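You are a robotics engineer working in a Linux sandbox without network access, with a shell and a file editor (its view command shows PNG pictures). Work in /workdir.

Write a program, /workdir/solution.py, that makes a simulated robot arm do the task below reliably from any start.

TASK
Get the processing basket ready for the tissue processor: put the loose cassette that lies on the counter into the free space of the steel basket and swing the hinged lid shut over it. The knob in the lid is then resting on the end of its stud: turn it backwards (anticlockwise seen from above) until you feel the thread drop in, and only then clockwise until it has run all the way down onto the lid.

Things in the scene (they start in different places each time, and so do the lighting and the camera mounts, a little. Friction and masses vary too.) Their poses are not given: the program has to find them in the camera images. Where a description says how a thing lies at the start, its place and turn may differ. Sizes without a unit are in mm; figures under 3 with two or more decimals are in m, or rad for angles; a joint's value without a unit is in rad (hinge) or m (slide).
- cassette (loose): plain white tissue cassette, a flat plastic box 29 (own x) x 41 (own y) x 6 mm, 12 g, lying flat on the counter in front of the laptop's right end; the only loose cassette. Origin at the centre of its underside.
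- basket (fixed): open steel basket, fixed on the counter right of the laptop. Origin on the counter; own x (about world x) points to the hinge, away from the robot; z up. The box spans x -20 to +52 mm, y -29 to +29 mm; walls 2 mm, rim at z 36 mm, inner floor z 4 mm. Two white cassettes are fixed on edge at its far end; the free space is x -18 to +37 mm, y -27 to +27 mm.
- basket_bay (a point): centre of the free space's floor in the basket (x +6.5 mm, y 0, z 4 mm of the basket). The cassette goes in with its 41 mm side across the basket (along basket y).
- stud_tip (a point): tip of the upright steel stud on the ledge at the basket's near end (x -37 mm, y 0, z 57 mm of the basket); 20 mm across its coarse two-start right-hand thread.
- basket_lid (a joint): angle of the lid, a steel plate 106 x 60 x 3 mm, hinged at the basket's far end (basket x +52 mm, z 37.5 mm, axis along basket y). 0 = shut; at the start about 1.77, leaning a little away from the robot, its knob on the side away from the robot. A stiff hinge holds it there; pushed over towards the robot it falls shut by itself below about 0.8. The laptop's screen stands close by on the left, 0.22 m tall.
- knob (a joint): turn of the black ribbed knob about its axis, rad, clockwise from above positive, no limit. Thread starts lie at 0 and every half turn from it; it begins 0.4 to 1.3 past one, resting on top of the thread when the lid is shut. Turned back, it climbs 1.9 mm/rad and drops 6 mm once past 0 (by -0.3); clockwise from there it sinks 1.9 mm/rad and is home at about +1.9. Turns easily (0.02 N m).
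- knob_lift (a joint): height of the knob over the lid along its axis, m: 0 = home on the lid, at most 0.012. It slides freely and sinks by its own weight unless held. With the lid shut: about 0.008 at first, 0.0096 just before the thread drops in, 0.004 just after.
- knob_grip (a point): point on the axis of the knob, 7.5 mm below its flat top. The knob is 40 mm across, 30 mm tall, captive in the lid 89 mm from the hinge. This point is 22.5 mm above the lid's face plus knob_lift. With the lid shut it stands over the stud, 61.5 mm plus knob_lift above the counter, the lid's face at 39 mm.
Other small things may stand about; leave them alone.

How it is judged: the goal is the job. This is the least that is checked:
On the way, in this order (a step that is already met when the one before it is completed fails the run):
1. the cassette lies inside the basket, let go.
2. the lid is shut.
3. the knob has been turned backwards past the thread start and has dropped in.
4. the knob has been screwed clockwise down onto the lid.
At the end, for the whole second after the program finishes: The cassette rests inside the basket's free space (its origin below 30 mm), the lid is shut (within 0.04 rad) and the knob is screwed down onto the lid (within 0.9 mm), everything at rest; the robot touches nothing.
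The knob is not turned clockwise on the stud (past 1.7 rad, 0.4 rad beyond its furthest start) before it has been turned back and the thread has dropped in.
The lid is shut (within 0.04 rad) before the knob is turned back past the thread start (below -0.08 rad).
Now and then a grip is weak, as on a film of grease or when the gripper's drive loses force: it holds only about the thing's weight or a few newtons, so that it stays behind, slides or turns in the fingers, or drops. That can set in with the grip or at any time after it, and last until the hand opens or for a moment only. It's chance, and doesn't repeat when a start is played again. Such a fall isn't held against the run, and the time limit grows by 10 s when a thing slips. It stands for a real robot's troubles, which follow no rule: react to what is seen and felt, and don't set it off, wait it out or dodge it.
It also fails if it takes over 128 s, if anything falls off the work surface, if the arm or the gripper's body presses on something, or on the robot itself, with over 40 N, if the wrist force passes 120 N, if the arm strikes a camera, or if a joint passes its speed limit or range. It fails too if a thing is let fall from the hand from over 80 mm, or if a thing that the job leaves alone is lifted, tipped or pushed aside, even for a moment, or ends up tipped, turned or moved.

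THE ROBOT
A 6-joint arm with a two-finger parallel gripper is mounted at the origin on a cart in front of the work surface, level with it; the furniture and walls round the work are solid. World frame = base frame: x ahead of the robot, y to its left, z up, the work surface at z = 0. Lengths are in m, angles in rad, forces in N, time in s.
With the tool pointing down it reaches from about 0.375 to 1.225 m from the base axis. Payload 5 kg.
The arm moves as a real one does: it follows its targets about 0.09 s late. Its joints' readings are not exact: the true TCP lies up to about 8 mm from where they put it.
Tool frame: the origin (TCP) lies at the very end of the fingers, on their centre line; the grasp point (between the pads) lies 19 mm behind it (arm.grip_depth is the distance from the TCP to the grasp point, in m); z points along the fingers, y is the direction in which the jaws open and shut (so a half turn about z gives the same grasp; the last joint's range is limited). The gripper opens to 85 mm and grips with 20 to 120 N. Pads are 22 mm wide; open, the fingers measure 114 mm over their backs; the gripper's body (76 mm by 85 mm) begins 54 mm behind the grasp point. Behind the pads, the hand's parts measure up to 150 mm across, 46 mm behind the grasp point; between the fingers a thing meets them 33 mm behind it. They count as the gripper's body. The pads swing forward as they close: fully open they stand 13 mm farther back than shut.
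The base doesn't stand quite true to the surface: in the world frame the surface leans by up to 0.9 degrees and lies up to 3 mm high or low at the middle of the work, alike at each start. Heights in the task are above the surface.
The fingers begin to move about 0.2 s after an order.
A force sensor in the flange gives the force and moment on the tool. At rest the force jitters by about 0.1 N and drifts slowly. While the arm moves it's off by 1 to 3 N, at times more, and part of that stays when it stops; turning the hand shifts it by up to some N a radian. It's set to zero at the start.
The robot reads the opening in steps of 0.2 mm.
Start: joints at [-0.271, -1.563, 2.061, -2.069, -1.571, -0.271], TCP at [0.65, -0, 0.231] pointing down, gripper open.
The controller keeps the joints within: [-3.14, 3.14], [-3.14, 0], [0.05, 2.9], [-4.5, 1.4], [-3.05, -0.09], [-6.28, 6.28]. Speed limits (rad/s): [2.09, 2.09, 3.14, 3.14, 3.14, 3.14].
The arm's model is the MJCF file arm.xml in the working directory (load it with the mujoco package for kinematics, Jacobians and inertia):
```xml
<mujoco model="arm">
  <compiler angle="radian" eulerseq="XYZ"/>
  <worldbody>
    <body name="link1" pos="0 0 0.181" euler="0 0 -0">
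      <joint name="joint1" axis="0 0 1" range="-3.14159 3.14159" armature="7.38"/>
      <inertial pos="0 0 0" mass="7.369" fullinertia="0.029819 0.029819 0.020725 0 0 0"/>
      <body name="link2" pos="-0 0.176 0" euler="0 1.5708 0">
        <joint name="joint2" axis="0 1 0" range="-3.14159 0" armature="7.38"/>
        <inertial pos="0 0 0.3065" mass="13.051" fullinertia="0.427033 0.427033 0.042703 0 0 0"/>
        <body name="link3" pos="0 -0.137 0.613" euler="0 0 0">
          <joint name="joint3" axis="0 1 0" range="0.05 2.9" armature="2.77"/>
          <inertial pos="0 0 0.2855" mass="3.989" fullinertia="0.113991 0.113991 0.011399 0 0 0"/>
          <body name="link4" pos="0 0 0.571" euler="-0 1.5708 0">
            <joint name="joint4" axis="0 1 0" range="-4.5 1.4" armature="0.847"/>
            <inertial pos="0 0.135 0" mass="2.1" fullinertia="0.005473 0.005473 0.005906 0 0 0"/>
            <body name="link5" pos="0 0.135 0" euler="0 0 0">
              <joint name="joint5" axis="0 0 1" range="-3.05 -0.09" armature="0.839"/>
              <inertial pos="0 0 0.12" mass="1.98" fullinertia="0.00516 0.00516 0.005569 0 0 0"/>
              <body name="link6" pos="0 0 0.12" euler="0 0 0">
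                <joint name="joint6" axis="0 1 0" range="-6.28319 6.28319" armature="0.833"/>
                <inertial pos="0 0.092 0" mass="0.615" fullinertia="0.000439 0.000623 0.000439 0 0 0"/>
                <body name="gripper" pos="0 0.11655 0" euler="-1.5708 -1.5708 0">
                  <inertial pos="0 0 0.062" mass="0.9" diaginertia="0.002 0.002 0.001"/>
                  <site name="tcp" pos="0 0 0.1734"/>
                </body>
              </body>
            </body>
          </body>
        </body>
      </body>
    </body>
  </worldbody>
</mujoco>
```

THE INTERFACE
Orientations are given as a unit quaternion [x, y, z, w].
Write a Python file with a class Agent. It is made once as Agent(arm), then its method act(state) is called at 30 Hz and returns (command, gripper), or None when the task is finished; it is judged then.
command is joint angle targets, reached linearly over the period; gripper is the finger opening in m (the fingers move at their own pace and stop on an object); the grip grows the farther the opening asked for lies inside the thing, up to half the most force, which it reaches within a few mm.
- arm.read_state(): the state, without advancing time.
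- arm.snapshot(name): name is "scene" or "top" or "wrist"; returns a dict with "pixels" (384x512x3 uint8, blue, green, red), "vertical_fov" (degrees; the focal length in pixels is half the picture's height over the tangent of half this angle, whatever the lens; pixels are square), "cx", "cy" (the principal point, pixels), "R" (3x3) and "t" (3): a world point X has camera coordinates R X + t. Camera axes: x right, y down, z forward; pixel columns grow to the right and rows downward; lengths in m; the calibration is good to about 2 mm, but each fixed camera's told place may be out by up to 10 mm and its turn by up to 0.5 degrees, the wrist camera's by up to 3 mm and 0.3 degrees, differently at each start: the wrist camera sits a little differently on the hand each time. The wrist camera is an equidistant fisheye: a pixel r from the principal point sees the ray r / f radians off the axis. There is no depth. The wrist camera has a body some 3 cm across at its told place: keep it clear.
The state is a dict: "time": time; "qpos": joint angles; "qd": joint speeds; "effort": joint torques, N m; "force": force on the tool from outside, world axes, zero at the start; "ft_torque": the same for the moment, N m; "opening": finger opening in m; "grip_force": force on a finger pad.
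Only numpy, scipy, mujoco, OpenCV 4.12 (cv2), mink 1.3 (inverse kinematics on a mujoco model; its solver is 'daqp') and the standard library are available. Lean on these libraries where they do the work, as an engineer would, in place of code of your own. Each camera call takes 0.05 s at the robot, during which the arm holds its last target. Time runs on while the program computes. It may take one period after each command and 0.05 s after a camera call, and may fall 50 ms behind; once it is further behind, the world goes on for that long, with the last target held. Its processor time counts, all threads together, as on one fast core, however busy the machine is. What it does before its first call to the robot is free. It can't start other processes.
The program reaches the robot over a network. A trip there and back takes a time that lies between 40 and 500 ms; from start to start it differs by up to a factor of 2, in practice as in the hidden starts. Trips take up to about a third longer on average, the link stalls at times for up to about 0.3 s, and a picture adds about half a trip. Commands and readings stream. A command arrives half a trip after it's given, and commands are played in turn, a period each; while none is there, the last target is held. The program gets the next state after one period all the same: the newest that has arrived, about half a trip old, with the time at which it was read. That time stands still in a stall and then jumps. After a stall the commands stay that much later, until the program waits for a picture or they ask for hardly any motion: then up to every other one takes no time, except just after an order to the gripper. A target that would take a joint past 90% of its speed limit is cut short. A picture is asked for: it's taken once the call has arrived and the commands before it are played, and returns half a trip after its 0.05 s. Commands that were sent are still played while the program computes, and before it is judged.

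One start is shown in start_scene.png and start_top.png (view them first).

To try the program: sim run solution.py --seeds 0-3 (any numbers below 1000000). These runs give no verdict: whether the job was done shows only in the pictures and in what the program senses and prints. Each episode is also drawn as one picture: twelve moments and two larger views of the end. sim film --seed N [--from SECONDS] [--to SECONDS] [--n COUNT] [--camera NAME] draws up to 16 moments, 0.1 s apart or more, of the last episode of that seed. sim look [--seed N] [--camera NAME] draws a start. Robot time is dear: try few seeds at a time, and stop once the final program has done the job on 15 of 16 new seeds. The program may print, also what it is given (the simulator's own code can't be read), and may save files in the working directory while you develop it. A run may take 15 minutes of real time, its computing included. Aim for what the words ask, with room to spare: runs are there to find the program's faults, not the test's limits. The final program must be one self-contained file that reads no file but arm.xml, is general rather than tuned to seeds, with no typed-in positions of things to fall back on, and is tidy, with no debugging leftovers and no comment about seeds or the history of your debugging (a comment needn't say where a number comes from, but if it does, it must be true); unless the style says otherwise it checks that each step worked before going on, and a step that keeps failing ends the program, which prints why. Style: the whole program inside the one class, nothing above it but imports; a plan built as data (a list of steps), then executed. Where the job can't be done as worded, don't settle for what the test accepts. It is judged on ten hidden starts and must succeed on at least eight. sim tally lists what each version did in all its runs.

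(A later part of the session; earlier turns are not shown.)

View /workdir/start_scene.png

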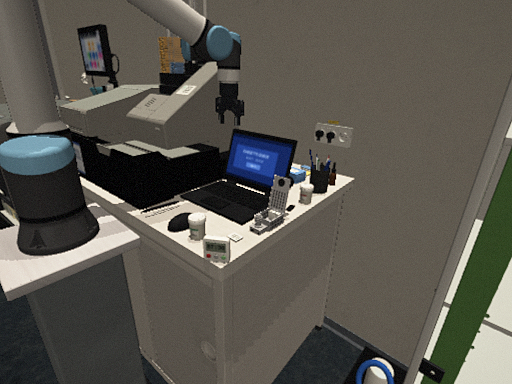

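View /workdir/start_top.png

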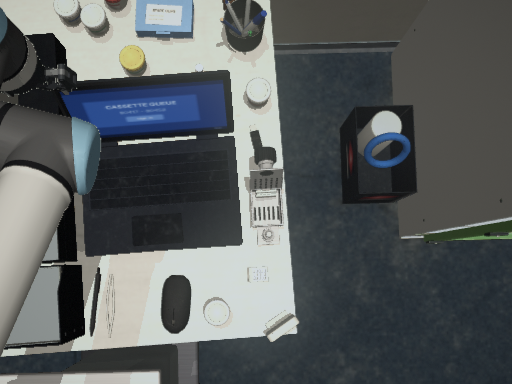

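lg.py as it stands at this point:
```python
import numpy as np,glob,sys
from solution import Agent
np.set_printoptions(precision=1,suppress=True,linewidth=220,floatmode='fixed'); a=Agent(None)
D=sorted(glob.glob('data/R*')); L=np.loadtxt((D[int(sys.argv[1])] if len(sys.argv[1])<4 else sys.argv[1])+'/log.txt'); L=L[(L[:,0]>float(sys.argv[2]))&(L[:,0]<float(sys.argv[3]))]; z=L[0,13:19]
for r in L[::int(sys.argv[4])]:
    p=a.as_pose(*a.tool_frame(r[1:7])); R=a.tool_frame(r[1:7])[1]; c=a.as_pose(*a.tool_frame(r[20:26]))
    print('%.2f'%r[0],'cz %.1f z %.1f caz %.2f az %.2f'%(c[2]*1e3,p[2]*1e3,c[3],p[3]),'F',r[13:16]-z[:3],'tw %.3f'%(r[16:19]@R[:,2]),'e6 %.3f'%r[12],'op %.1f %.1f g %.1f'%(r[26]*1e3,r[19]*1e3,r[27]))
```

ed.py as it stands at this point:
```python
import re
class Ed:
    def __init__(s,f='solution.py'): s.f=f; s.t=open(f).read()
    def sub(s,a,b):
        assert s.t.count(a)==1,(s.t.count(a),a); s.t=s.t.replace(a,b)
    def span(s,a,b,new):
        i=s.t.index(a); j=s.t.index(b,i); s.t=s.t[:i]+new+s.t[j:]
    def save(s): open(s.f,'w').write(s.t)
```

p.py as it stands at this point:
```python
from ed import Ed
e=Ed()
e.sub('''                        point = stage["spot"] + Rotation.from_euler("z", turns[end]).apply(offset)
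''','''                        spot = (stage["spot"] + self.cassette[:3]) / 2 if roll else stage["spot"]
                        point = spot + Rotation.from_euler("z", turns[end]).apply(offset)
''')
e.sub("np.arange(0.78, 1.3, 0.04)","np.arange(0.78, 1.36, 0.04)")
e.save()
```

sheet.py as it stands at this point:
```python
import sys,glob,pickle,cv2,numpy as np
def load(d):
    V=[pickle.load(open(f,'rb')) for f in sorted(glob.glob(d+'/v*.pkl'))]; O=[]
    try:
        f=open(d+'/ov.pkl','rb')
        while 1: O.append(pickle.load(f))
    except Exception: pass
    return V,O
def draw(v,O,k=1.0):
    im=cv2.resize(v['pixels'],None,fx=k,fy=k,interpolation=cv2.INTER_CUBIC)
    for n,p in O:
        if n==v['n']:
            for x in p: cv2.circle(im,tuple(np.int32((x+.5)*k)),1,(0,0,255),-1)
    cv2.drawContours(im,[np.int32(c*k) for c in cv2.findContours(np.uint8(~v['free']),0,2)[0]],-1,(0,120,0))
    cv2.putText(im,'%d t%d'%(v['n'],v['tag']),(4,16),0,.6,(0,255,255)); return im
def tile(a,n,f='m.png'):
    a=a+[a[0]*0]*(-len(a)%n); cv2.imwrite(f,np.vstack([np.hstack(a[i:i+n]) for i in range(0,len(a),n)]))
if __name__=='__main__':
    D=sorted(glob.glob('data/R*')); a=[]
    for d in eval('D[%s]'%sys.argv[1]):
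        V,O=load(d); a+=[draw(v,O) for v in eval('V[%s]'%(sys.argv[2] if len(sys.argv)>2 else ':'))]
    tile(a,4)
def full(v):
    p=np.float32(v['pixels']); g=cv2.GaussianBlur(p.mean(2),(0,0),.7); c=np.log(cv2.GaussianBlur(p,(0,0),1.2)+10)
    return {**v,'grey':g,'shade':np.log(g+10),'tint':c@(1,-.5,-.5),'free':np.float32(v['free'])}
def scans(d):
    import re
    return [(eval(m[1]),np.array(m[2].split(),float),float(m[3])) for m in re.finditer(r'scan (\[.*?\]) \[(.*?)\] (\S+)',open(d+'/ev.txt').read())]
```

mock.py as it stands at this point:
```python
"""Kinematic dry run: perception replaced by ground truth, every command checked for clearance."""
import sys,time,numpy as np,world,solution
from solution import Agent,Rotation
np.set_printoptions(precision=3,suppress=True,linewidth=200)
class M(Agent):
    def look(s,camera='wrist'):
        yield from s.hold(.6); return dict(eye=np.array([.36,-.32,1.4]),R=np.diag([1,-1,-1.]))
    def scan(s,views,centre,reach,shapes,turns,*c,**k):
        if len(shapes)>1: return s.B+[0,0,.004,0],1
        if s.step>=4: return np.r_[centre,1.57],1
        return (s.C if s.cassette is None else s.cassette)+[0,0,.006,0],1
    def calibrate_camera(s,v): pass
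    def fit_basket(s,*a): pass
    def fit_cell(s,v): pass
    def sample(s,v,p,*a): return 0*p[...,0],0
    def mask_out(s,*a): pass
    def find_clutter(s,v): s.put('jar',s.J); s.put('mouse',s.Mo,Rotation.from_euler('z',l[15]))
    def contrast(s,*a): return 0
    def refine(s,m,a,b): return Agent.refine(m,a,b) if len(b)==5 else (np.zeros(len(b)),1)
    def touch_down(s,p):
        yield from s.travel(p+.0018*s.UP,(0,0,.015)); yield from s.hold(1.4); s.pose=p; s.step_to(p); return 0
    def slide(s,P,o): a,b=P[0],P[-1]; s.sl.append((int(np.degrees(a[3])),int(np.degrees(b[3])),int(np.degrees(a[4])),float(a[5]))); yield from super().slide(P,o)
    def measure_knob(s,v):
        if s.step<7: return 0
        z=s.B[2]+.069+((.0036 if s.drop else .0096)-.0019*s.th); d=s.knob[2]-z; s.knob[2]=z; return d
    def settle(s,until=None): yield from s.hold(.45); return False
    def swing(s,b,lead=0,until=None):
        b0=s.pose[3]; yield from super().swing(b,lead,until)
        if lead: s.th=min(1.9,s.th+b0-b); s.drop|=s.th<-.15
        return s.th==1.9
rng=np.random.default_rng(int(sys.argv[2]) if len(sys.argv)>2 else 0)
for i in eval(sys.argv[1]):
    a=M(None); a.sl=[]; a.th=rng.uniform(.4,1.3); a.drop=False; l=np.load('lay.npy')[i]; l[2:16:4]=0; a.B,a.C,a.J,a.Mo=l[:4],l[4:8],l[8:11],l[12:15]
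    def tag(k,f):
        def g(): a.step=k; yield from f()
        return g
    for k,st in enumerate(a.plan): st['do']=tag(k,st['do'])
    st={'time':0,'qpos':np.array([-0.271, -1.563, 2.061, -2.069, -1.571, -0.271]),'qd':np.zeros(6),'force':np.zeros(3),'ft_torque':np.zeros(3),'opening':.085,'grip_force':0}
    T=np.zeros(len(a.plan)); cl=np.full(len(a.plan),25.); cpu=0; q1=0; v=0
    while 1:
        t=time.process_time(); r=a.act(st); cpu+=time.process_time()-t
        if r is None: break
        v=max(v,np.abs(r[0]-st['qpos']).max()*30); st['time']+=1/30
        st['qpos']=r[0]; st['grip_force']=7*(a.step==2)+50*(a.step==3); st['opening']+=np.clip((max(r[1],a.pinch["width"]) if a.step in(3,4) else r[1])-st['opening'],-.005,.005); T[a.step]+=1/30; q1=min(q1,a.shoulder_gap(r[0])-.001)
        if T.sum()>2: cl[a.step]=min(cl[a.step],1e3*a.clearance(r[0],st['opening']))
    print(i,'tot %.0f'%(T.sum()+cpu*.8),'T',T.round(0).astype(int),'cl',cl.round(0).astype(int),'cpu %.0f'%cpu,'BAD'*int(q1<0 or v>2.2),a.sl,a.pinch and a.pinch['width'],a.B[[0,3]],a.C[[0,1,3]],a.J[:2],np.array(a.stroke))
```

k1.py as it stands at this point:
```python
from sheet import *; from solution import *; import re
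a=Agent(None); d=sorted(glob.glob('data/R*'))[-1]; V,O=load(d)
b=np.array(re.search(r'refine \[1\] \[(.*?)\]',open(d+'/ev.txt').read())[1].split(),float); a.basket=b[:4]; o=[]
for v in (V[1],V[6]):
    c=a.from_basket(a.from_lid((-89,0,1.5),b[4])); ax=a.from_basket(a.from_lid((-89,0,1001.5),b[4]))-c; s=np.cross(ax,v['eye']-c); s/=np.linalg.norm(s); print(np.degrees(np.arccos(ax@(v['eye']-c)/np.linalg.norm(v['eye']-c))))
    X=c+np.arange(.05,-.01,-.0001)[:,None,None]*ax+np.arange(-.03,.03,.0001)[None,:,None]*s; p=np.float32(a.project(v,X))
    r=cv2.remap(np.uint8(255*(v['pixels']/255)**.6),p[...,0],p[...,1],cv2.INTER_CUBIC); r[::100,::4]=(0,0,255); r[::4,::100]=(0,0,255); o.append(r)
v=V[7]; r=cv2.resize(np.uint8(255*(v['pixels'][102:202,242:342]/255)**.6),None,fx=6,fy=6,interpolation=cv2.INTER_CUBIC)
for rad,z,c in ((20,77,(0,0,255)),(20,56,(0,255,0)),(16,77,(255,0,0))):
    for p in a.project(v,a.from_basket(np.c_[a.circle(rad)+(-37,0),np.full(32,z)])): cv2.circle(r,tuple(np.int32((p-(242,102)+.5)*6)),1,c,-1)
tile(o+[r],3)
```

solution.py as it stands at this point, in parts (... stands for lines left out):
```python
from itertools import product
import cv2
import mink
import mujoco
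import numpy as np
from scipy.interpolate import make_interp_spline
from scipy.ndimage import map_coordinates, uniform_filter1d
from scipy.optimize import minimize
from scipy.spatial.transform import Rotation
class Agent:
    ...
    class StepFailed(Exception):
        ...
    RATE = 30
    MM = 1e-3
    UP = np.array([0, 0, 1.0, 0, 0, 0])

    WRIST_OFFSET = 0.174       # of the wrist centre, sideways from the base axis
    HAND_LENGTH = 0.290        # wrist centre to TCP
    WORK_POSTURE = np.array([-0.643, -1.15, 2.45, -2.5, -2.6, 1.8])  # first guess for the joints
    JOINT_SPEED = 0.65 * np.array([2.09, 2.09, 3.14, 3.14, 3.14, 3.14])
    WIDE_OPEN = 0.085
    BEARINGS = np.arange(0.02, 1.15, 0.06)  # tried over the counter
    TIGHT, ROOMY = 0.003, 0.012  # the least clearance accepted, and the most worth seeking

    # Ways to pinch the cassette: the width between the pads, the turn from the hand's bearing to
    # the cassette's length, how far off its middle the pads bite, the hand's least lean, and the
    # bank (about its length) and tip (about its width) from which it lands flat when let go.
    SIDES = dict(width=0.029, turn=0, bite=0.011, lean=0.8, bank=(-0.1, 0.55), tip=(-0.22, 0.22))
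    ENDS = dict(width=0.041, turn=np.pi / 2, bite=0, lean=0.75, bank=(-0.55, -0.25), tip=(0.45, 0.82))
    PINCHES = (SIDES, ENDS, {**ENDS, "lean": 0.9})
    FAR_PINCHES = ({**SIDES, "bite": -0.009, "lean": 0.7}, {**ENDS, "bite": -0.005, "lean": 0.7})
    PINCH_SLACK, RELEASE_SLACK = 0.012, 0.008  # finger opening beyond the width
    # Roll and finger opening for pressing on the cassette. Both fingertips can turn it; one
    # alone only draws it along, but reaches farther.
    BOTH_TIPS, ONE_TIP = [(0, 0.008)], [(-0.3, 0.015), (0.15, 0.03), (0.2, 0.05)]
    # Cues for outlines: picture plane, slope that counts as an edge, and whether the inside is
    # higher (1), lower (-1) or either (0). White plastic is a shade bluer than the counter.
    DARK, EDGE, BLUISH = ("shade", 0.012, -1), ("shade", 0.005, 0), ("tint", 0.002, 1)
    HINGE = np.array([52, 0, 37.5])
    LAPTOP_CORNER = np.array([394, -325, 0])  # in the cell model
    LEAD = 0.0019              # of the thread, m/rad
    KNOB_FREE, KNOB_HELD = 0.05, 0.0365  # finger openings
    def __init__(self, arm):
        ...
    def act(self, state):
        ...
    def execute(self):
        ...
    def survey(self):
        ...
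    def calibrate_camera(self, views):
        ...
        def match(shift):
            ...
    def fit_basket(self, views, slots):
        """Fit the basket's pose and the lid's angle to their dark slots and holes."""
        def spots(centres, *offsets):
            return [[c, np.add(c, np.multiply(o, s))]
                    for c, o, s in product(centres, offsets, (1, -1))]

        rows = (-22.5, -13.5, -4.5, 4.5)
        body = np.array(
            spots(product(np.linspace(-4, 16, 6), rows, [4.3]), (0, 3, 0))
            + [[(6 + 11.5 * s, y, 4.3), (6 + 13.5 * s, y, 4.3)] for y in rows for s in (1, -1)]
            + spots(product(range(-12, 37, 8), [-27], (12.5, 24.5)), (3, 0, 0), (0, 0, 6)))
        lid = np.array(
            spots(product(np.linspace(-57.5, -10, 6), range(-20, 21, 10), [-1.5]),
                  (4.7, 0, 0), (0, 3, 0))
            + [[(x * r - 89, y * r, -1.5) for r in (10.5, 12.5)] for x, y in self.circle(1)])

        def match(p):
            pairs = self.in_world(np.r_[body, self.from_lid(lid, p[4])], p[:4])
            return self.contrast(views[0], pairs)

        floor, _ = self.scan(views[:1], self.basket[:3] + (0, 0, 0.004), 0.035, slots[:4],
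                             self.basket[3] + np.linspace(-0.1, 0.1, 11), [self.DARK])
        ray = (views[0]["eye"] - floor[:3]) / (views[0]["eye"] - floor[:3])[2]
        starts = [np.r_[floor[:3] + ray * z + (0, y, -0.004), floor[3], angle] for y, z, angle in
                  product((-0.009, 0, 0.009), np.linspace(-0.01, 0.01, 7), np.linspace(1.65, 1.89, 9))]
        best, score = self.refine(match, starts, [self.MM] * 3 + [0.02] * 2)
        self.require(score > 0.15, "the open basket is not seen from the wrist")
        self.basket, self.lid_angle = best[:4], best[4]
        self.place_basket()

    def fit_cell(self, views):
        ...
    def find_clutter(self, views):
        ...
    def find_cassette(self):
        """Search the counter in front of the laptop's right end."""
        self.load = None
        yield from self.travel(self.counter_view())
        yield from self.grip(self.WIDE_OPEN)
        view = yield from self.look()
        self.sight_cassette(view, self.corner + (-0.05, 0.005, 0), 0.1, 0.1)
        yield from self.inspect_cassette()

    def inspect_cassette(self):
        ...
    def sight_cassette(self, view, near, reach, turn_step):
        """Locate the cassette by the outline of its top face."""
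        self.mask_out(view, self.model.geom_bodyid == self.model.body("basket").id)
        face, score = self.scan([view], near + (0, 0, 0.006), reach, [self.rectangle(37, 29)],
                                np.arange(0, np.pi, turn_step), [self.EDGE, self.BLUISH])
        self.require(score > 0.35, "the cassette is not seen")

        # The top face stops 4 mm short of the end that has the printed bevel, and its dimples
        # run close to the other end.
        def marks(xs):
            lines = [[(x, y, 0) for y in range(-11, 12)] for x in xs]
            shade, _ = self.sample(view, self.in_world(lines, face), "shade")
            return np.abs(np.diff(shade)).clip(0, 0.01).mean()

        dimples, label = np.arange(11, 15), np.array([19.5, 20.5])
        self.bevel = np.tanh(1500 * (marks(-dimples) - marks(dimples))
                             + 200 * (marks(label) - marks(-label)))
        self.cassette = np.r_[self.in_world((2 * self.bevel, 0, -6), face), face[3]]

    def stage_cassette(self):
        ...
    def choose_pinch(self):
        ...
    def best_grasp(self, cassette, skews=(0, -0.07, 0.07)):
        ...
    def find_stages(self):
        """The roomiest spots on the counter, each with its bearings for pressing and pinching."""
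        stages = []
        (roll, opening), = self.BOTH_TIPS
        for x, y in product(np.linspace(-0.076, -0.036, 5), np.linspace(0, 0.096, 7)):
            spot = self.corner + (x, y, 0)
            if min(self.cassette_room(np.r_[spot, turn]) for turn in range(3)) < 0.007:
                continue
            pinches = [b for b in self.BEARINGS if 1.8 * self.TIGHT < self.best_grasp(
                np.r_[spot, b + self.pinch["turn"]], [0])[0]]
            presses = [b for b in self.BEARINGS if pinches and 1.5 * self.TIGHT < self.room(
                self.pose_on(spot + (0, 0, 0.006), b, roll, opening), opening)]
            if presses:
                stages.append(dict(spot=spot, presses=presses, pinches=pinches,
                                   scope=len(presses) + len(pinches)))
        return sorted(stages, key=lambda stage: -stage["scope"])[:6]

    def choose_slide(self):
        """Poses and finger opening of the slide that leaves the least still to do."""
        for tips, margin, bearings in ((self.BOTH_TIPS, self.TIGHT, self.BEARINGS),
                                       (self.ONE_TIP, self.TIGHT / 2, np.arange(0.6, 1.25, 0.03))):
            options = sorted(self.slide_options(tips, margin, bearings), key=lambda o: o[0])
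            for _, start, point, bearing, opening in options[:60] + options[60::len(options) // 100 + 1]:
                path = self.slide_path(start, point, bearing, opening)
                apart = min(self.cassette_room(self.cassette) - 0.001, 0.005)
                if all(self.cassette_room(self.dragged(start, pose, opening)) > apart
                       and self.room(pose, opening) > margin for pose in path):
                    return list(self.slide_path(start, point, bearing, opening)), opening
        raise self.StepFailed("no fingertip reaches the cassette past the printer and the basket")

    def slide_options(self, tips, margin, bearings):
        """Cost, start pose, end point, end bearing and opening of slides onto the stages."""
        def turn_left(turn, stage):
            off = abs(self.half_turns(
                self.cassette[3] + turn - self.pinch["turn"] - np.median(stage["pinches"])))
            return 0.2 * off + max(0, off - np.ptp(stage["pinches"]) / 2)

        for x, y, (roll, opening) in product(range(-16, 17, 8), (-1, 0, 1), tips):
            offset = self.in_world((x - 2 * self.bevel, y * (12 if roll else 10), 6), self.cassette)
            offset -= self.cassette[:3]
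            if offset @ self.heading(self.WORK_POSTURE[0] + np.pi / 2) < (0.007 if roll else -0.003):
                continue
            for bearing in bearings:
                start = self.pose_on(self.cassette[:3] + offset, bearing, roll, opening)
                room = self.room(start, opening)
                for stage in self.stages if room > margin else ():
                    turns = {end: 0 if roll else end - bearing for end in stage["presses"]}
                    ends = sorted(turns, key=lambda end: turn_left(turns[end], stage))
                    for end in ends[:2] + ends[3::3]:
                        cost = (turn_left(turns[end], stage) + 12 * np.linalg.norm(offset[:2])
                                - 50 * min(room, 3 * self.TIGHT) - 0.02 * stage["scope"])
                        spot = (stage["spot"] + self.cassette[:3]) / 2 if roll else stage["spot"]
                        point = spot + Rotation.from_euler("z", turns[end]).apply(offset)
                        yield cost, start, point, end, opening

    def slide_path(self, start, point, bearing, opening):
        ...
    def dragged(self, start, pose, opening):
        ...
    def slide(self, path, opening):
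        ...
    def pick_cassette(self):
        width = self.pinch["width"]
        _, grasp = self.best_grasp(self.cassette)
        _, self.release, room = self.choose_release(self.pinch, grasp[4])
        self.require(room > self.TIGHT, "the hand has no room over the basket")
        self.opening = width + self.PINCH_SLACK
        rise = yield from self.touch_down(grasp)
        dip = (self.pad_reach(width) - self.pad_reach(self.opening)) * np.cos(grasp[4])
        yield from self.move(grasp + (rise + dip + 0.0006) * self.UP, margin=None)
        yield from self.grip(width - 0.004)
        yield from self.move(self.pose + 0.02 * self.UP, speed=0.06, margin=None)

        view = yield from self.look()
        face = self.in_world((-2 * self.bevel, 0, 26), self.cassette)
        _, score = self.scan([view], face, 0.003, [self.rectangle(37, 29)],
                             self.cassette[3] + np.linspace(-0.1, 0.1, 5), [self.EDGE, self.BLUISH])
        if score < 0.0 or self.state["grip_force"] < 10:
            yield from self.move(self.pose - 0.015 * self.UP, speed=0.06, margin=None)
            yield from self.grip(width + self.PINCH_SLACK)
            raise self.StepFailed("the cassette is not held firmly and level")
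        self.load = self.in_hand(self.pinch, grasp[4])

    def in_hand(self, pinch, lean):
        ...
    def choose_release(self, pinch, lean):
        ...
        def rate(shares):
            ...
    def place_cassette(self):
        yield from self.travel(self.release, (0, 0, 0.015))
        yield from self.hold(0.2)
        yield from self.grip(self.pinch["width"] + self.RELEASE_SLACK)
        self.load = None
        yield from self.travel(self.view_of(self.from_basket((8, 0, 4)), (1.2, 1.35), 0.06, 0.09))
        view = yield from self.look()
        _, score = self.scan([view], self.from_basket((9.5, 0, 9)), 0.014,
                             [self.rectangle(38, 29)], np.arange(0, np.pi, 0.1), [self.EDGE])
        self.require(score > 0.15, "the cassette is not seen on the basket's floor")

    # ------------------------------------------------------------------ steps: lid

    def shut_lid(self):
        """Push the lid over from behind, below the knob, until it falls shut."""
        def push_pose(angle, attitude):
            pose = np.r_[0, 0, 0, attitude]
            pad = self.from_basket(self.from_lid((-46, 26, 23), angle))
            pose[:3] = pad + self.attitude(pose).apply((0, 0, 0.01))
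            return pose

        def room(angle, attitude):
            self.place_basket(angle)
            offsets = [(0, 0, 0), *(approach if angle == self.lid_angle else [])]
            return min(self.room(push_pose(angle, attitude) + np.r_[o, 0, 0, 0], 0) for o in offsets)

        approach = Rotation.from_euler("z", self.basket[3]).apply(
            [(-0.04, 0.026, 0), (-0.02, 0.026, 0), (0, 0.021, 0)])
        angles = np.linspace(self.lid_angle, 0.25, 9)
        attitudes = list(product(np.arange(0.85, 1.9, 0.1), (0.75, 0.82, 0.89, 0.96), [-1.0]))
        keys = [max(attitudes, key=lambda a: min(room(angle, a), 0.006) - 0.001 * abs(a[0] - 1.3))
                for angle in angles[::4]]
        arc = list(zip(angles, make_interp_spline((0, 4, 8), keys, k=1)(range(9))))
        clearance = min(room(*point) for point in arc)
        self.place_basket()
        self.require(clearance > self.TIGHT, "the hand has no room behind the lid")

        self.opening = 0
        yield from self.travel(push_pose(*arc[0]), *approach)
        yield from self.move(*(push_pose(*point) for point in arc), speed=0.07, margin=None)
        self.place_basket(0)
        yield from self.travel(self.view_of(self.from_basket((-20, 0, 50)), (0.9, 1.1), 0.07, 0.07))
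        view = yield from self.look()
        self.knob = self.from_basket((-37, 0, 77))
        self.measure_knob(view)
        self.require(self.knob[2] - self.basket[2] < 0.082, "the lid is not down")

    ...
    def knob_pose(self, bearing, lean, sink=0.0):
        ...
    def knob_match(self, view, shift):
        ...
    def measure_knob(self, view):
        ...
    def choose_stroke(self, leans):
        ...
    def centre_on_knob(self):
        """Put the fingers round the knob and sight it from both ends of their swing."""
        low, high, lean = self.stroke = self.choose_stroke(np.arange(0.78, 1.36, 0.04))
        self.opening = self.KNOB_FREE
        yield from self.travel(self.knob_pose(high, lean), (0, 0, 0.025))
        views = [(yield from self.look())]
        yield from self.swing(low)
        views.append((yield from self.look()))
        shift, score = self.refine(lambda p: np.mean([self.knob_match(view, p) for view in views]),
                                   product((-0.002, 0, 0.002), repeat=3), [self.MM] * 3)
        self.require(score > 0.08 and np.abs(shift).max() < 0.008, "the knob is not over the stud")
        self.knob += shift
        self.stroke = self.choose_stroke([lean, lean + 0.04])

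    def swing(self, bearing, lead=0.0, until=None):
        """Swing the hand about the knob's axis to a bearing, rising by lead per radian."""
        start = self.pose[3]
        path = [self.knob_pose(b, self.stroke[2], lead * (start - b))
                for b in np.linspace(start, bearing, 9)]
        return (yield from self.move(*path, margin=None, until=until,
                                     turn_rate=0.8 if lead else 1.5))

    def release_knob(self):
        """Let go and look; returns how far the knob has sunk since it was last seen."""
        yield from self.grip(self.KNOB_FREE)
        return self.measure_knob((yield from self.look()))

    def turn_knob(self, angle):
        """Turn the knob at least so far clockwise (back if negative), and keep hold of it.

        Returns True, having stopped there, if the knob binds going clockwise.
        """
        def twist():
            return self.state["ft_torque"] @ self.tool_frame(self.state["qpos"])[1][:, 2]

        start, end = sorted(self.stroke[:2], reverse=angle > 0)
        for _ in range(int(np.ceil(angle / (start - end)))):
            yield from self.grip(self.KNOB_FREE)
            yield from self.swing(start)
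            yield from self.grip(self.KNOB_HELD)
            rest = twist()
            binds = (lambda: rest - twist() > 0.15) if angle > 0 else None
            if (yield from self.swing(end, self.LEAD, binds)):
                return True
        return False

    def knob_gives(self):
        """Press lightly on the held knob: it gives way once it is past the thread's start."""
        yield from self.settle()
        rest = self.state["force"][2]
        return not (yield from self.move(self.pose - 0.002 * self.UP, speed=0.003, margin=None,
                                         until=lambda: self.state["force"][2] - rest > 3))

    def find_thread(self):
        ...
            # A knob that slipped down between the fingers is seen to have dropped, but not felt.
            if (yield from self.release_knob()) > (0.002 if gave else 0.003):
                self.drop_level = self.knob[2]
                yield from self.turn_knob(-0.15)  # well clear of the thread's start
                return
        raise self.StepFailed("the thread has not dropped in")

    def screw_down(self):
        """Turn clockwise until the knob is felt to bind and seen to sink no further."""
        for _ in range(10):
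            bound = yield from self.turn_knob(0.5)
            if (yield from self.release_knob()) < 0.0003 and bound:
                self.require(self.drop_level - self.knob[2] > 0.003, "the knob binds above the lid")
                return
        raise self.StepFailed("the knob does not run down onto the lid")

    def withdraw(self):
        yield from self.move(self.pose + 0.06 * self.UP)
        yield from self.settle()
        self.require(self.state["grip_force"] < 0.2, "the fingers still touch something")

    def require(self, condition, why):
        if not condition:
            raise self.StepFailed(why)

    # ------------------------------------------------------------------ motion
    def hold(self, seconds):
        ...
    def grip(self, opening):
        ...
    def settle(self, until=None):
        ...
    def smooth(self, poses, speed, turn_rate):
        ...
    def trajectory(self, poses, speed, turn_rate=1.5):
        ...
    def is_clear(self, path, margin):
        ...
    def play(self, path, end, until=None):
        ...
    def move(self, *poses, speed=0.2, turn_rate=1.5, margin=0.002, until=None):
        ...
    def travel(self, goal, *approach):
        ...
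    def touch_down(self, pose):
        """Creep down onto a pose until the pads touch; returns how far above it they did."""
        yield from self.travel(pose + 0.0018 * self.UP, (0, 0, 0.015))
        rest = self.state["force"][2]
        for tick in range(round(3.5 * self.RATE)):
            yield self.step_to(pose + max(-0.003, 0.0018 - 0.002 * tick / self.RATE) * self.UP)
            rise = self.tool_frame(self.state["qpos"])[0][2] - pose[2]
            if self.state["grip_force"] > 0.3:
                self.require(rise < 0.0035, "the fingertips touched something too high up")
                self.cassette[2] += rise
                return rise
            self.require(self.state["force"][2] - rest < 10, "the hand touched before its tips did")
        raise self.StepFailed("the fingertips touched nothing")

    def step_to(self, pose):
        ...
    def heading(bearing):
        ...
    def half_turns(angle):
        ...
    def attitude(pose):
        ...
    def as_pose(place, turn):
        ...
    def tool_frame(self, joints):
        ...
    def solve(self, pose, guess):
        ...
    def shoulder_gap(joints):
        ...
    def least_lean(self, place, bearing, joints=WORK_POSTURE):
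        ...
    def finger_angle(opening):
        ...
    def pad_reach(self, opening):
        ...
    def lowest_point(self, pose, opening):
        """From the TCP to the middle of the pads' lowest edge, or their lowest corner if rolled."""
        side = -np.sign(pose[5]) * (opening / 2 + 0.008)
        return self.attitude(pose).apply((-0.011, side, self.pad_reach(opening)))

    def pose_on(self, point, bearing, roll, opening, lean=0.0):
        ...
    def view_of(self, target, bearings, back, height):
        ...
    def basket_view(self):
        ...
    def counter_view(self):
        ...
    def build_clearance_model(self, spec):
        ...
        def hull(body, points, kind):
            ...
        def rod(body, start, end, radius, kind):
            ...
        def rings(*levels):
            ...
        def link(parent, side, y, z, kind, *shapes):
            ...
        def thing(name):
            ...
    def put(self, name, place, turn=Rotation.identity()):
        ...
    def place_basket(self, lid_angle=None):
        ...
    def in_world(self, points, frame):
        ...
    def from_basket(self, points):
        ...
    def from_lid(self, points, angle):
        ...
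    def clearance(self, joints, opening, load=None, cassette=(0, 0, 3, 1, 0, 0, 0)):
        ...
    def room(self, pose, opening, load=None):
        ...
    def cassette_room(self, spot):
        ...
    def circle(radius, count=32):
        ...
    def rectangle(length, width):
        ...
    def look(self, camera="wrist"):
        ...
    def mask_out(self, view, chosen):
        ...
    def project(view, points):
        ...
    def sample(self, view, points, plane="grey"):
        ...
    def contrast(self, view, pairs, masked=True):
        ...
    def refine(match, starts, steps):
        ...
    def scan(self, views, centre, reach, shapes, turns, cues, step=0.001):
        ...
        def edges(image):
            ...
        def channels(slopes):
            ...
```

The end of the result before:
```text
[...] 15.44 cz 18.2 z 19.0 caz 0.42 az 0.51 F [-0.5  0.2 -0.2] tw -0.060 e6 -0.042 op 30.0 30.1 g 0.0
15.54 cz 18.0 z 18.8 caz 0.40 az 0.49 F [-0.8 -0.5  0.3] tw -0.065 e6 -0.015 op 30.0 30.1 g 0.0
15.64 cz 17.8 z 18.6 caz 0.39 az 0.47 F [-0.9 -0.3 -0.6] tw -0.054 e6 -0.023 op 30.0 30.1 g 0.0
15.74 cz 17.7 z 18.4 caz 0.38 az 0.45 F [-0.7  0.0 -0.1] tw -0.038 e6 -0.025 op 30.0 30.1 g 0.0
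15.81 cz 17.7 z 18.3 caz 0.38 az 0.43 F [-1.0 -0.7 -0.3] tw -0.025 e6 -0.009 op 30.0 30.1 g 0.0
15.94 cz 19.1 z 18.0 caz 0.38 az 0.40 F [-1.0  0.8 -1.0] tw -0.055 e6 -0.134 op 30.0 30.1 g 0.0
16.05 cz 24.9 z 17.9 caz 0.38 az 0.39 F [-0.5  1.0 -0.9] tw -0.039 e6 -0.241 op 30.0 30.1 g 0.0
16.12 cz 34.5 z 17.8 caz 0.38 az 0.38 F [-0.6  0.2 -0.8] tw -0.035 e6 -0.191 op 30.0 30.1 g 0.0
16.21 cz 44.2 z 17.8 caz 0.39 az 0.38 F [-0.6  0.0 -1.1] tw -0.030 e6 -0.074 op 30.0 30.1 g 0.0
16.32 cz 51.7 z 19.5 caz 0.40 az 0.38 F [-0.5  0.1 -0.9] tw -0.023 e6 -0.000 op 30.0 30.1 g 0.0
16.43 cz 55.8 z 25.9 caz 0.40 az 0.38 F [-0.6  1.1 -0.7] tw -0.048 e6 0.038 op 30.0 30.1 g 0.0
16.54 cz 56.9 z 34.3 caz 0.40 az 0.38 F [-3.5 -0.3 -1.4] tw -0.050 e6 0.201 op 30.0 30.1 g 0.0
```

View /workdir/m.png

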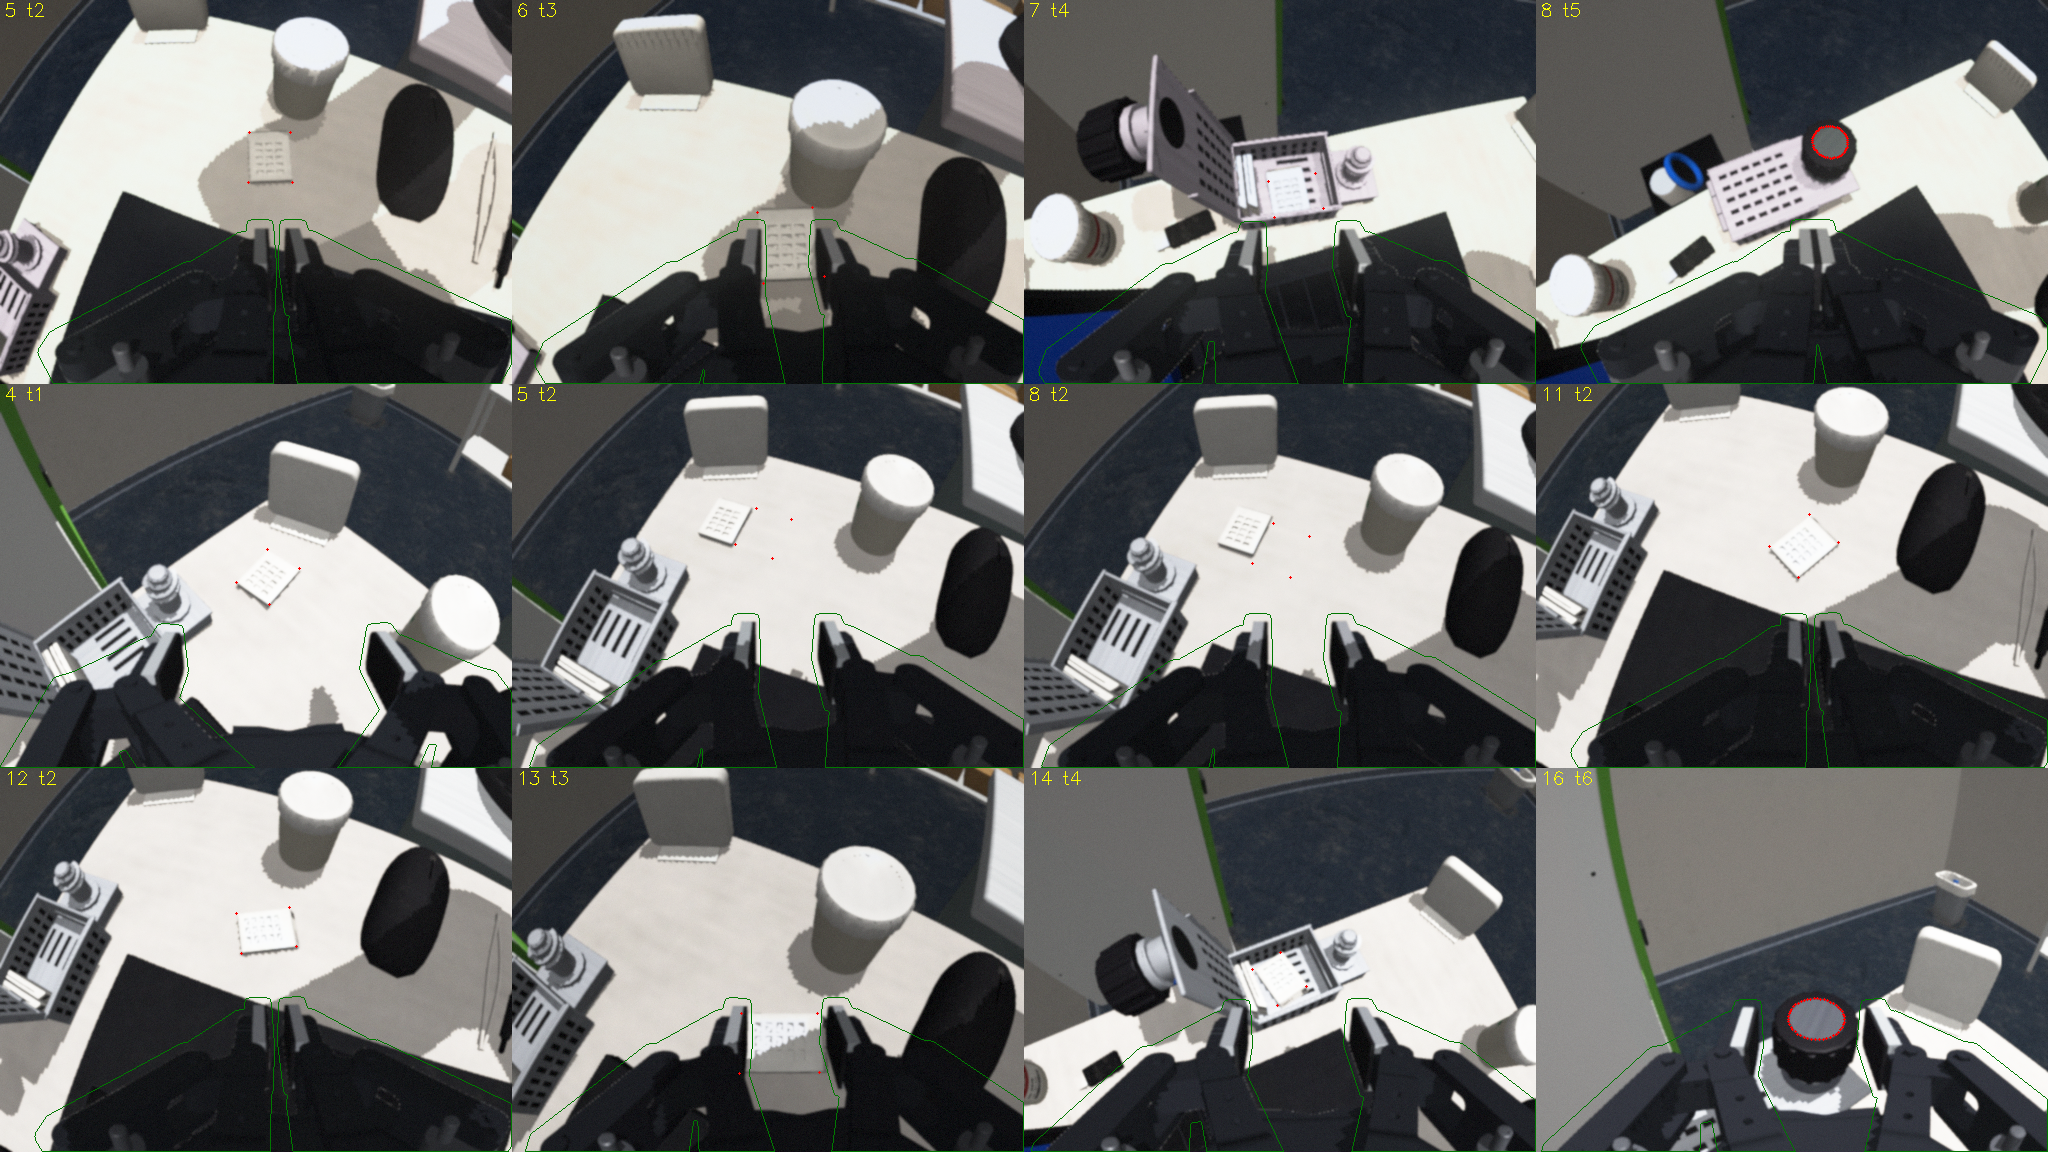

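```bash
cd /workdir && python lg.py -1 24.6 26.2 3; python lg.py -1 34.8 37.6 4; cat > p.py <<'E'
from ed import Ed
e=Ed()
# floor slots
e.sub('''        def spots(centres, *offsets):
            return [[c, np.add(c, np.multiply(o, s))]
                    for c, o, s in product(centres, offsets, (1, -1))]

        rows = (-22.5, -13.5, -4.5, 4.5)
        body = np.array(
            spots(product(np.linspace(-4, 16, 6), rows, [4.3]), (0, 3, 0))
            + [[(6 + 11.5 * s, y, 4.3), (6 + 13.5 * s, y, 4.3)] for y in rows for s in (1, -1)]
''','''        def spots(centres, *offsets):
            return [[c, np.add(c, np.multiply(o, s))]
                    for c, o, s in product(centres, offsets, (1, -1))]

        body = np.array(
            spots(product(np.linspace(-4, 16, 6), self.SLOT_ROWS, [4.3]), (0, 3, 0))
            + [[(6 + 11.5 * s, y, 4.3), (6 + 13.5 * s, y, 4.3)]
               for y, s in product(self.SLOT_ROWS, (1, -1))]
''')
e.sub("    HINGE = ","    SLOT_ROWS = (-22.5, -13.5, -4.5, 4.5)  # the floor's slots that the wrist sees over the wall\n    HINGE = ")
e.span("        _, score = self.scan([view], self.from_basket((9.5","    # ------------------------------------------------------------------ steps: lid",'''        slots = [[(x, y + d, 4.3) for d in (0, -4.5, 4.5)]
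                 for x, y in product(range(-4, 17, 2), self.SLOT_ROWS)]
        shade, _ = self.sample(view, self.from_basket(slots), "shade")
        hidden = np.mean(shade[:, 1:].max(axis=1) - shade[:, 0] < 0.5)
        self.require(hidden > 0.15, "the cassette does not cover the slots in the basket's floor")

''')
e.sub("self.travel(self.release, (0, 0, 0.015))","self.travel(self.release, (0, 0, 0.02))")
e.span("\n        view = yield from self.look()\n        face = self.in_world((-2","        self.load = self.in_hand",'''        yield from self.settle()
        if self.state["grip_force"] < 10:
            yield from self.move(self.pose - 0.013 * self.UP, speed=0.06, margin=None)
            yield from self.grip(width + self.PINCH_SLACK)
            raise self.StepFailed("the cassette is not held firmly")
''')
# search
e.span("        view = yield from self.look()\n        self.sight_cassette(view, self.corner","        # The top face stops",'''        self.sight_cassette((yield from self.look()))
        yield from self.inspect_cassette()

    def inspect_cassette(self):
        """Measure the cassette's place and heading from close by."""
        place = self.cassette[:3]
        yield from self.travel(self.view_of(place, (0.4, 0.55, 0.7, 0.85, 1.0), 0.07, 0.055))
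        self.sight_cassette((yield from self.look()), place)

    def sight_cassette(self, view, expected=None):
        """Locate the cassette by the outline of its top face, first where it is expected."""
        def search(centre, reach, turn_step):
            return self.scan([view], centre + (0, 0, 0.006), reach, [self.rectangle(37, 29)],
                             np.arange(0, np.pi, turn_step), [self.EDGE, self.BLUISH])

        self.mask_out(view, self.model.geom_bodyid == self.model.body("basket").id)
        face, score = (None, 0) if expected is None else search(expected, 0.02, 0.05)
        if score < 0.6:
            face, score = search(self.corner + (-0.05, 0.005, 0), 0.1, 0.1)
        self.require(score > 0.42, "the cassette is not seen on the counter")

''')
e.sub('''        for x, y, (roll, opening) in product(range(-16, 17, 8), (-1, 0, 1), tips):
            offset = self.in_world((x - 2 * self.bevel, y * (12 if roll else 10), 6), self.cassette)
            offset -= self.cassette[:3]
''','''        for x, y, (roll, opening) in product(np.linspace(-1, 1, 5) * (18.5 - inset),
                                             np.linspace(-1, 1, 3) * (14.5 - inset), tips):
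            offset = self.in_world((x - 2 * self.bevel, y, 6), self.cassette) - self.cassette[:3]
''')
e.span("        for tips, margin, bearings in ((","            for _, start, point",'''        for press in self.PRESSES:
            options = sorted(self.slide_options(**press), key=lambda option: option[0])
''')
e.sub("self.room(pose, opening) > margin for pose in path)",'self.room(pose, opening) > press["margin"] for pose in path)')
e.sub("def slide_options(self, tips, margin, bearings)","def slide_options(self, tips, bearings, inset, margin)")
e.span("    # Roll and finger opening for","    # Cues for",'''    # Ways to press on the cassette: rolls and openings of the hand, its bearings, how far inside
    # the top face's edge it presses (mm) and the least clearance. Both fingertips together can
    # turn the cassette; one alone only draws it along, but reaches farther.
    BOTH_TIPS = dict(tips=[(0, 0.008)], bearings=np.arange(0.02, 1.15, 0.06), inset=4, margin=TIGHT)
    ONE_TIP = dict(tips=[(-0.3, 0.015), (0.15, 0.03), (0.2, 0.05)],
                   bearings=np.arange(0.6, 1.25, 0.03), inset=4.5, margin=TIGHT / 2)
    PRESSES = (BOTH_TIPS, ONE_TIP, {**ONE_TIP, "inset": 2.5})
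''')
e.sub("    BEARINGS = np.arange(0.02, 1.15, 0.06)  # tried over the counter\n","")
e.sub("(roll, opening), = self.BOTH_TIPS",'(roll, opening), bearings = self.BOTH_TIPS["tips"][0], self.BOTH_TIPS["bearings"]')
e.t=e.t.replace("self.BEARINGS","bearings")
e.sub("(opening / 2 + 0.008)","(opening / 2 + 0.006)")
# knob
e.sub('''        self.knob += shift
''','''        self.knob += shift
        self.basket[:2] += shift[:2]
        self.place_basket(0)
''')
e.span("    def turn_knob","    def knob_gives",'''    def turn_knob(self, angle):
        """Turn the knob in whole strokes at least so far clockwise (back if negative).

        Keeps hold of it. Returns the angle turned and the greatest torque felt against a
        clockwise turn, which is taken from the moment about the hand's own axis.
        """
        def feel():
            twists.append(self.state["ft_torque"] @ self.tool_frame(self.state["qpos"])[1][:, 2])

        start, end = sorted(self.stroke[:2], reverse=angle > 0)
        strokes, torque = int(np.ceil(angle / (start - end))), 0
        for _ in range(strokes):
            yield from self.grip(self.KNOB_FREE)
            yield from self.swing(start)
            yield from self.grip(self.KNOB_HELD)
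            twists = []
            yield from self.swing(end, self.LEAD, until=feel)
            torque = max(torque, (np.mean(twists[:10]) - min(twists)) / np.cos(self.stroke[2]))
        return strokes * (start - end), torque

''')
e.sub('''        yield from self.settle()
        rest = self.state["force"][2]
        return not''','''        rest = self.state["force"][2]
        return not''')
e.span("    def screw_down","    def withdraw",'''    def screw_down(self):
        """Turn clockwise until the knob is felt to bind and seen to stop sinking."""
        stalls = 0
        for _ in range(12):
            angle, torque = yield from self.turn_knob(0.33)
            sunk = yield from self.release_knob()
            low_enough = self.drop_level - self.knob[2] > 0.003
            stalls = stalls + 1 if low_enough and sunk < 0.7 * self.LEAD * angle else 0
            # One stall without the torque may only be a slip of the fingers.
            if stalls >= (1 if torque > 0.15 else 2):
                return
        raise self.StepFailed("the knob does not run down onto the lid")

''')
e.sub('''        return (yield from self.move(*path, margin=None, until=until,
                                     turn_rate=0.8 if lead else 1.5))''','''        yield from self.move(*path, margin=None, turn_rate=0.8 if lead else 1.5, until=until)''')
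e.sub('''        view = yield from self.look()
        self.knob = self.from_basket((-37, 0, 77))
        self.measure_knob(view)
''','''        self.knob = self.from_basket((-37, 0, 77))
        self.measure_knob((yield from self.look()))
''')
e.save()
e=Ed('wrap.txt'); e.sub("'swing'):","'turn_knob'):"); e.save()
e=Ed('mock.py'); e.sub("    def settle(s,until=None): yield from s.hold(.45); return False","    def settle(s,until=None): yield from s.hold(.45); return False"); e.save()
E
python p.py; cat > c5.py <<'E'
from sheet import *
from solution import *
import re
a=Agent(None); np.set_printoptions(precision=1,suppress=True,linewidth=250)
for d in sorted(glob.glob('data/R*'))[int(sys.argv[1]):]:
    V,O=load(d); m=re.search(r'refine \[1\] \[(.*?)\]',open(d+'/ev.txt').read())
    if not m: continue
    a.basket=np.array(m[1].split(),float)[:4]
    for v in [V[1]]+[v for v in V if v['tag']==4]:
        sh,_=a.sample(full(v),a.from_basket([[(x,y+k,4.3) for k in (0,-4.5,4.5)] for x,y in product(range(-4,17,2),a.SLOT_ROWS)]),'shade'); c=sh[:,1:].max(1)-sh[:,0]
        print(v['tag'],'%.2f'%np.mean(c<.5),np.percentile(c,[0,15,30,50,70,100]),end='   ')
    print()
E
python c5.py -14
```

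```text
24.61 cz 21.1 z 21.8 caz 0.75 az 0.75 F [0.0 0.0 0.0] tw -0.071 e6 -0.010 op 30.0 30.1 g 0.0
24.70 cz 20.9 z 21.7 caz 0.75 az 0.75 F [-0.3 -0.2 -0.2] tw -0.039 e6 -0.007 op 30.0 30.1 g 0.1
24.77 cz 20.7 z 21.5 caz 0.75 az 0.75 F [-0.3  0.1  0.3] tw -0.079 e6 -0.018 op 30.0 30.1 g 0.3
24.87 cz 20.6 z 21.4 caz 0.75 az 0.75 F [-0.1  0.6  1.0] tw -0.051 e6 0.007 op 30.0 30.1 g 0.6
25.00 cz 20.5 z 21.1 caz 0.72 az 0.75 F [-0.1  0.0  2.3] tw -0.010 e6 -0.031 op 30.0 30.1 g 1.2
25.09 cz 20.3 z 21.0 caz 0.69 az 0.75 F [-0.1  0.9  3.2] tw -0.020 e6 -0.050 op 30.0 30.1 g 1.6
25.20 cz 20.2 z 20.8 caz 0.65 az 0.75 F [-0.5  0.8  3.9] tw -0.010 e6 0.841 op 30.0 30.1 g 2.0
25.26 cz 20.0 z 20.7 caz 0.62 az 0.75 F [-0.6  1.1  4.3] tw -0.015 e6 1.588 op 30.0 30.1 g 2.0
25.40 cz 19.8 z 20.3 caz 0.59 az 0.72 F [-1.3  0.6  2.7] tw 0.007 e6 0.802 op 30.0 30.1 g 1.7
25.50 cz 19.6 z 20.1 caz 0.56 az 0.68 F [-1.6 -0.3 -1.5] tw -0.069 e6 -0.643 op 30.0 30.1 g 0.0
25.57 cz 19.4 z 20.0 caz 0.53 az 0.66 F [-1.2 -0.5 -0.4] tw -0.033 e6 -0.838 op 30.0 30.1 g 0.3
25.71 cz 19.2 z 19.9 caz 0.51 az 0.61 F [ 0.1 -0.1 -0.9] tw -0.034 e6 -0.338 op 30.0 30.1 g 0.1
25.79 cz 19.0 z 19.8 caz 0.49 az 0.59 F [-0.6  0.2 -1.2] tw -0.033 e6 -0.210 op 30.0 30.1 g 0.0
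25.82 cz 18.8 z 19.7 caz 0.46 az 0.58 F [-0.2  0.9 -0.5] tw -0.054 e6 -0.170 op 30.0 30.1 g 0.0
26.00 cz 18.6 z 19.4 caz 0.44 az 0.53 F [-1.5  0.1 -1.4] tw -0.056 e6 -0.076 op 30.0 30.1 g 0.0
26.09 cz 18.4 z 19.3 caz 0.42 az 0.51 F [-0.7 -0.3 -0.5] tw -0.051 e6 -0.677 op 30.0 30.1 g 0.0
26.18 cz 18.2 z 19.2 caz 0.40 az 0.51 F [-0.4  0.5 -1.1] tw -0.054 e6 0.700 op 30.0 30.1 g 0.0
34.82 cz 18.4 z 19.2 caz 0.74 az 0.74 F [0.0 0.0 0.0] tw -0.076 e6 -0.014 op 8.0 7.9 g 0.0
34.95 cz 18.2 z 18.9 caz 0.74 az 0.74 F [-0.1  0.5 -0.0] tw -0.067 e6 -0.009 op 8.0 7.9 g 0.0
35.08 cz 18.0 z 18.7 caz 0.74 az 0.74 F [-0.5  0.4  1.8] tw -0.044 e6 -0.037 op 8.0 7.9 g 0.7
35.23 cz 17.8 z 18.5 caz 0.74 az 0.74 F [-0.4  1.1  3.8] tw -0.038 e6 -0.014 op 8.0 7.9 g 2.1
35.36 cz 17.5 z 18.3 caz 0.73 az 0.74 F [-1.0  1.8  6.7] tw -0.052 e6 -0.065 op 8.0 7.9 g 3.6
35.47 cz 17.2 z 18.2 caz 0.73 az 0.74 F [-1.6 -1.2  7.4] tw -0.013 e6 -0.675 op 8.0 7.9 g 3.8
35.62 cz 17.0 z 18.0 caz 0.71 az 0.74 F [-0.9 -1.2  7.6] tw 0.001 e6 -0.475 op 8.0 7.9 g 4.2
35.77 cz 16.7 z 17.7 caz 0.69 az 0.73 F [-0.0 -0.9  6.5] tw 0.012 e6 0.486 op 8.0 7.9 g 3.6
35.90 cz 16.5 z 17.5 caz 0.67 az 0.72 F [-1.3  0.4  5.9] tw -0.007 e6 0.467 op 8.0 7.9 g 3.3
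36.01 cz 16.2 z 17.2 caz 0.64 az 0.71 F [-0.2 -0.1  5.7] tw 0.003 e6 0.346 op 8.0 7.9 g 3.2
36.16 cz 16.0 z 17.0 caz 0.61 az 0.69 F [-0.9 -0.9  5.5] tw -0.003 e6 0.309 op 8.0 7.9 g 3.2
36.28 cz 15.8 z 16.9 caz 0.57 az 0.67 F [-0.3 -0.7  3.3] tw -0.023 e6 0.584 op 8.0 7.9 g 2.5
36.42 cz 15.7 z 16.5 caz 0.53 az 0.65 F [-1.3 -0.1  5.8] tw 0.000 e6 0.344 op 8.0 7.9 g 3.7
36.55 cz 15.5 z 16.4 caz 0.49 az 0.62 F [-0.4  0.1  6.4] tw -0.017 e6 0.236 op 8.0 7.9 g 3.6
36.68 cz 15.4 z 16.2 caz 0.44 az 0.59 F [-1.1  0.4  6.3] tw -0.048 e6 0.221 op 8.0 7.9 g 3.7
36.82 cz 15.3 z 16.0 caz 0.39 az 0.55 F [-0.6 -0.0  7.3] tw -0.033 e6 0.230 op 8.0 7.9 g 4.0
36.96 cz 15.3 z 15.9 caz 0.33 az 0.50 F [-2.7 -1.2  7.1] tw -0.020 e6 0.220 op 8.0 7.9 g 4.2
37.07 cz 15.3 z 15.8 caz 0.27 az 0.46 F [-0.1  0.0  8.3] tw -0.012 e6 0.232 op 8.0 7.9 g 4.4
37.23 cz 15.4 z 15.7 caz 0.22 az 0.40 F [0.2 0.8 9.3] tw -0.005 e6 0.245 op 8.0 7.9 g 4.6
37.37 cz 15.4 z 15.6 caz 0.20 az 0.34 F [-0.1  0.4  7.0] tw 0.006 e6 0.263 op 8.0 7.9 g 4.7
37.48 cz 16.0 z 15.6 caz 0.20 az 0.30 F [-0.9  0.3  8.8] tw 0.014 e6 0.085 op 8.0 7.9 g 4.7
0 0.73 [0.4 0.4 0.4 0.4 0.5 0.6]   
0 0.00 [0.5 0.7 0.7 0.7 0.8 1.2]   
0 1.00 [-0.3 -0.3 -0.3 -0.3 -0.2  0.1]   
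0 0.00 [0.7 0.8 0.8 0.8 0.9 1.2]   
0 0.00 [0.7 0.8 0.8 0.8 0.8 1.2]   
0 0.00 [0.7 0.8 0.8 0.8 0.8 1.2]   4 0.75 [-0.   0.   0.   0.   0.1  1.4]   
0 0.00 [0.7 0.8 0.8 0.8 0.8 1.2]   4 0.75 [-0.   0.   0.   0.   0.1  1.4]   
0 0.00 [0.7 0.8 0.8 0.8 0.8 1.2]   4 0.75 [-0.   0.   0.   0.   0.1  1.4]   
0 0.00 [0.7 0.8 0.8 0.8 0.9 1.2]   4 0.75 [-0.  -0.   0.   0.   0.1  1.4]   
0 0.05 [0.5 0.6 0.6 0.6 0.6 1. ]   
0 0.05 [0.5 0.6 0.6 0.6 0.6 1. ]   
0 0.05 [0.5 0.6 0.6 0.6 0.7 1. ]   
0 0.16 [0.4 0.5 0.5 0.5 0.6 0.7]   4 0.64 [-0.   0.   0.   0.   0.9  1. ]   
0 1.00 [-0.4 -0.4 -0.4 -0.4 -0.3 -0.2]   4 0.77 [-0.  -0.   0.   0.   0.1  0.9]
```

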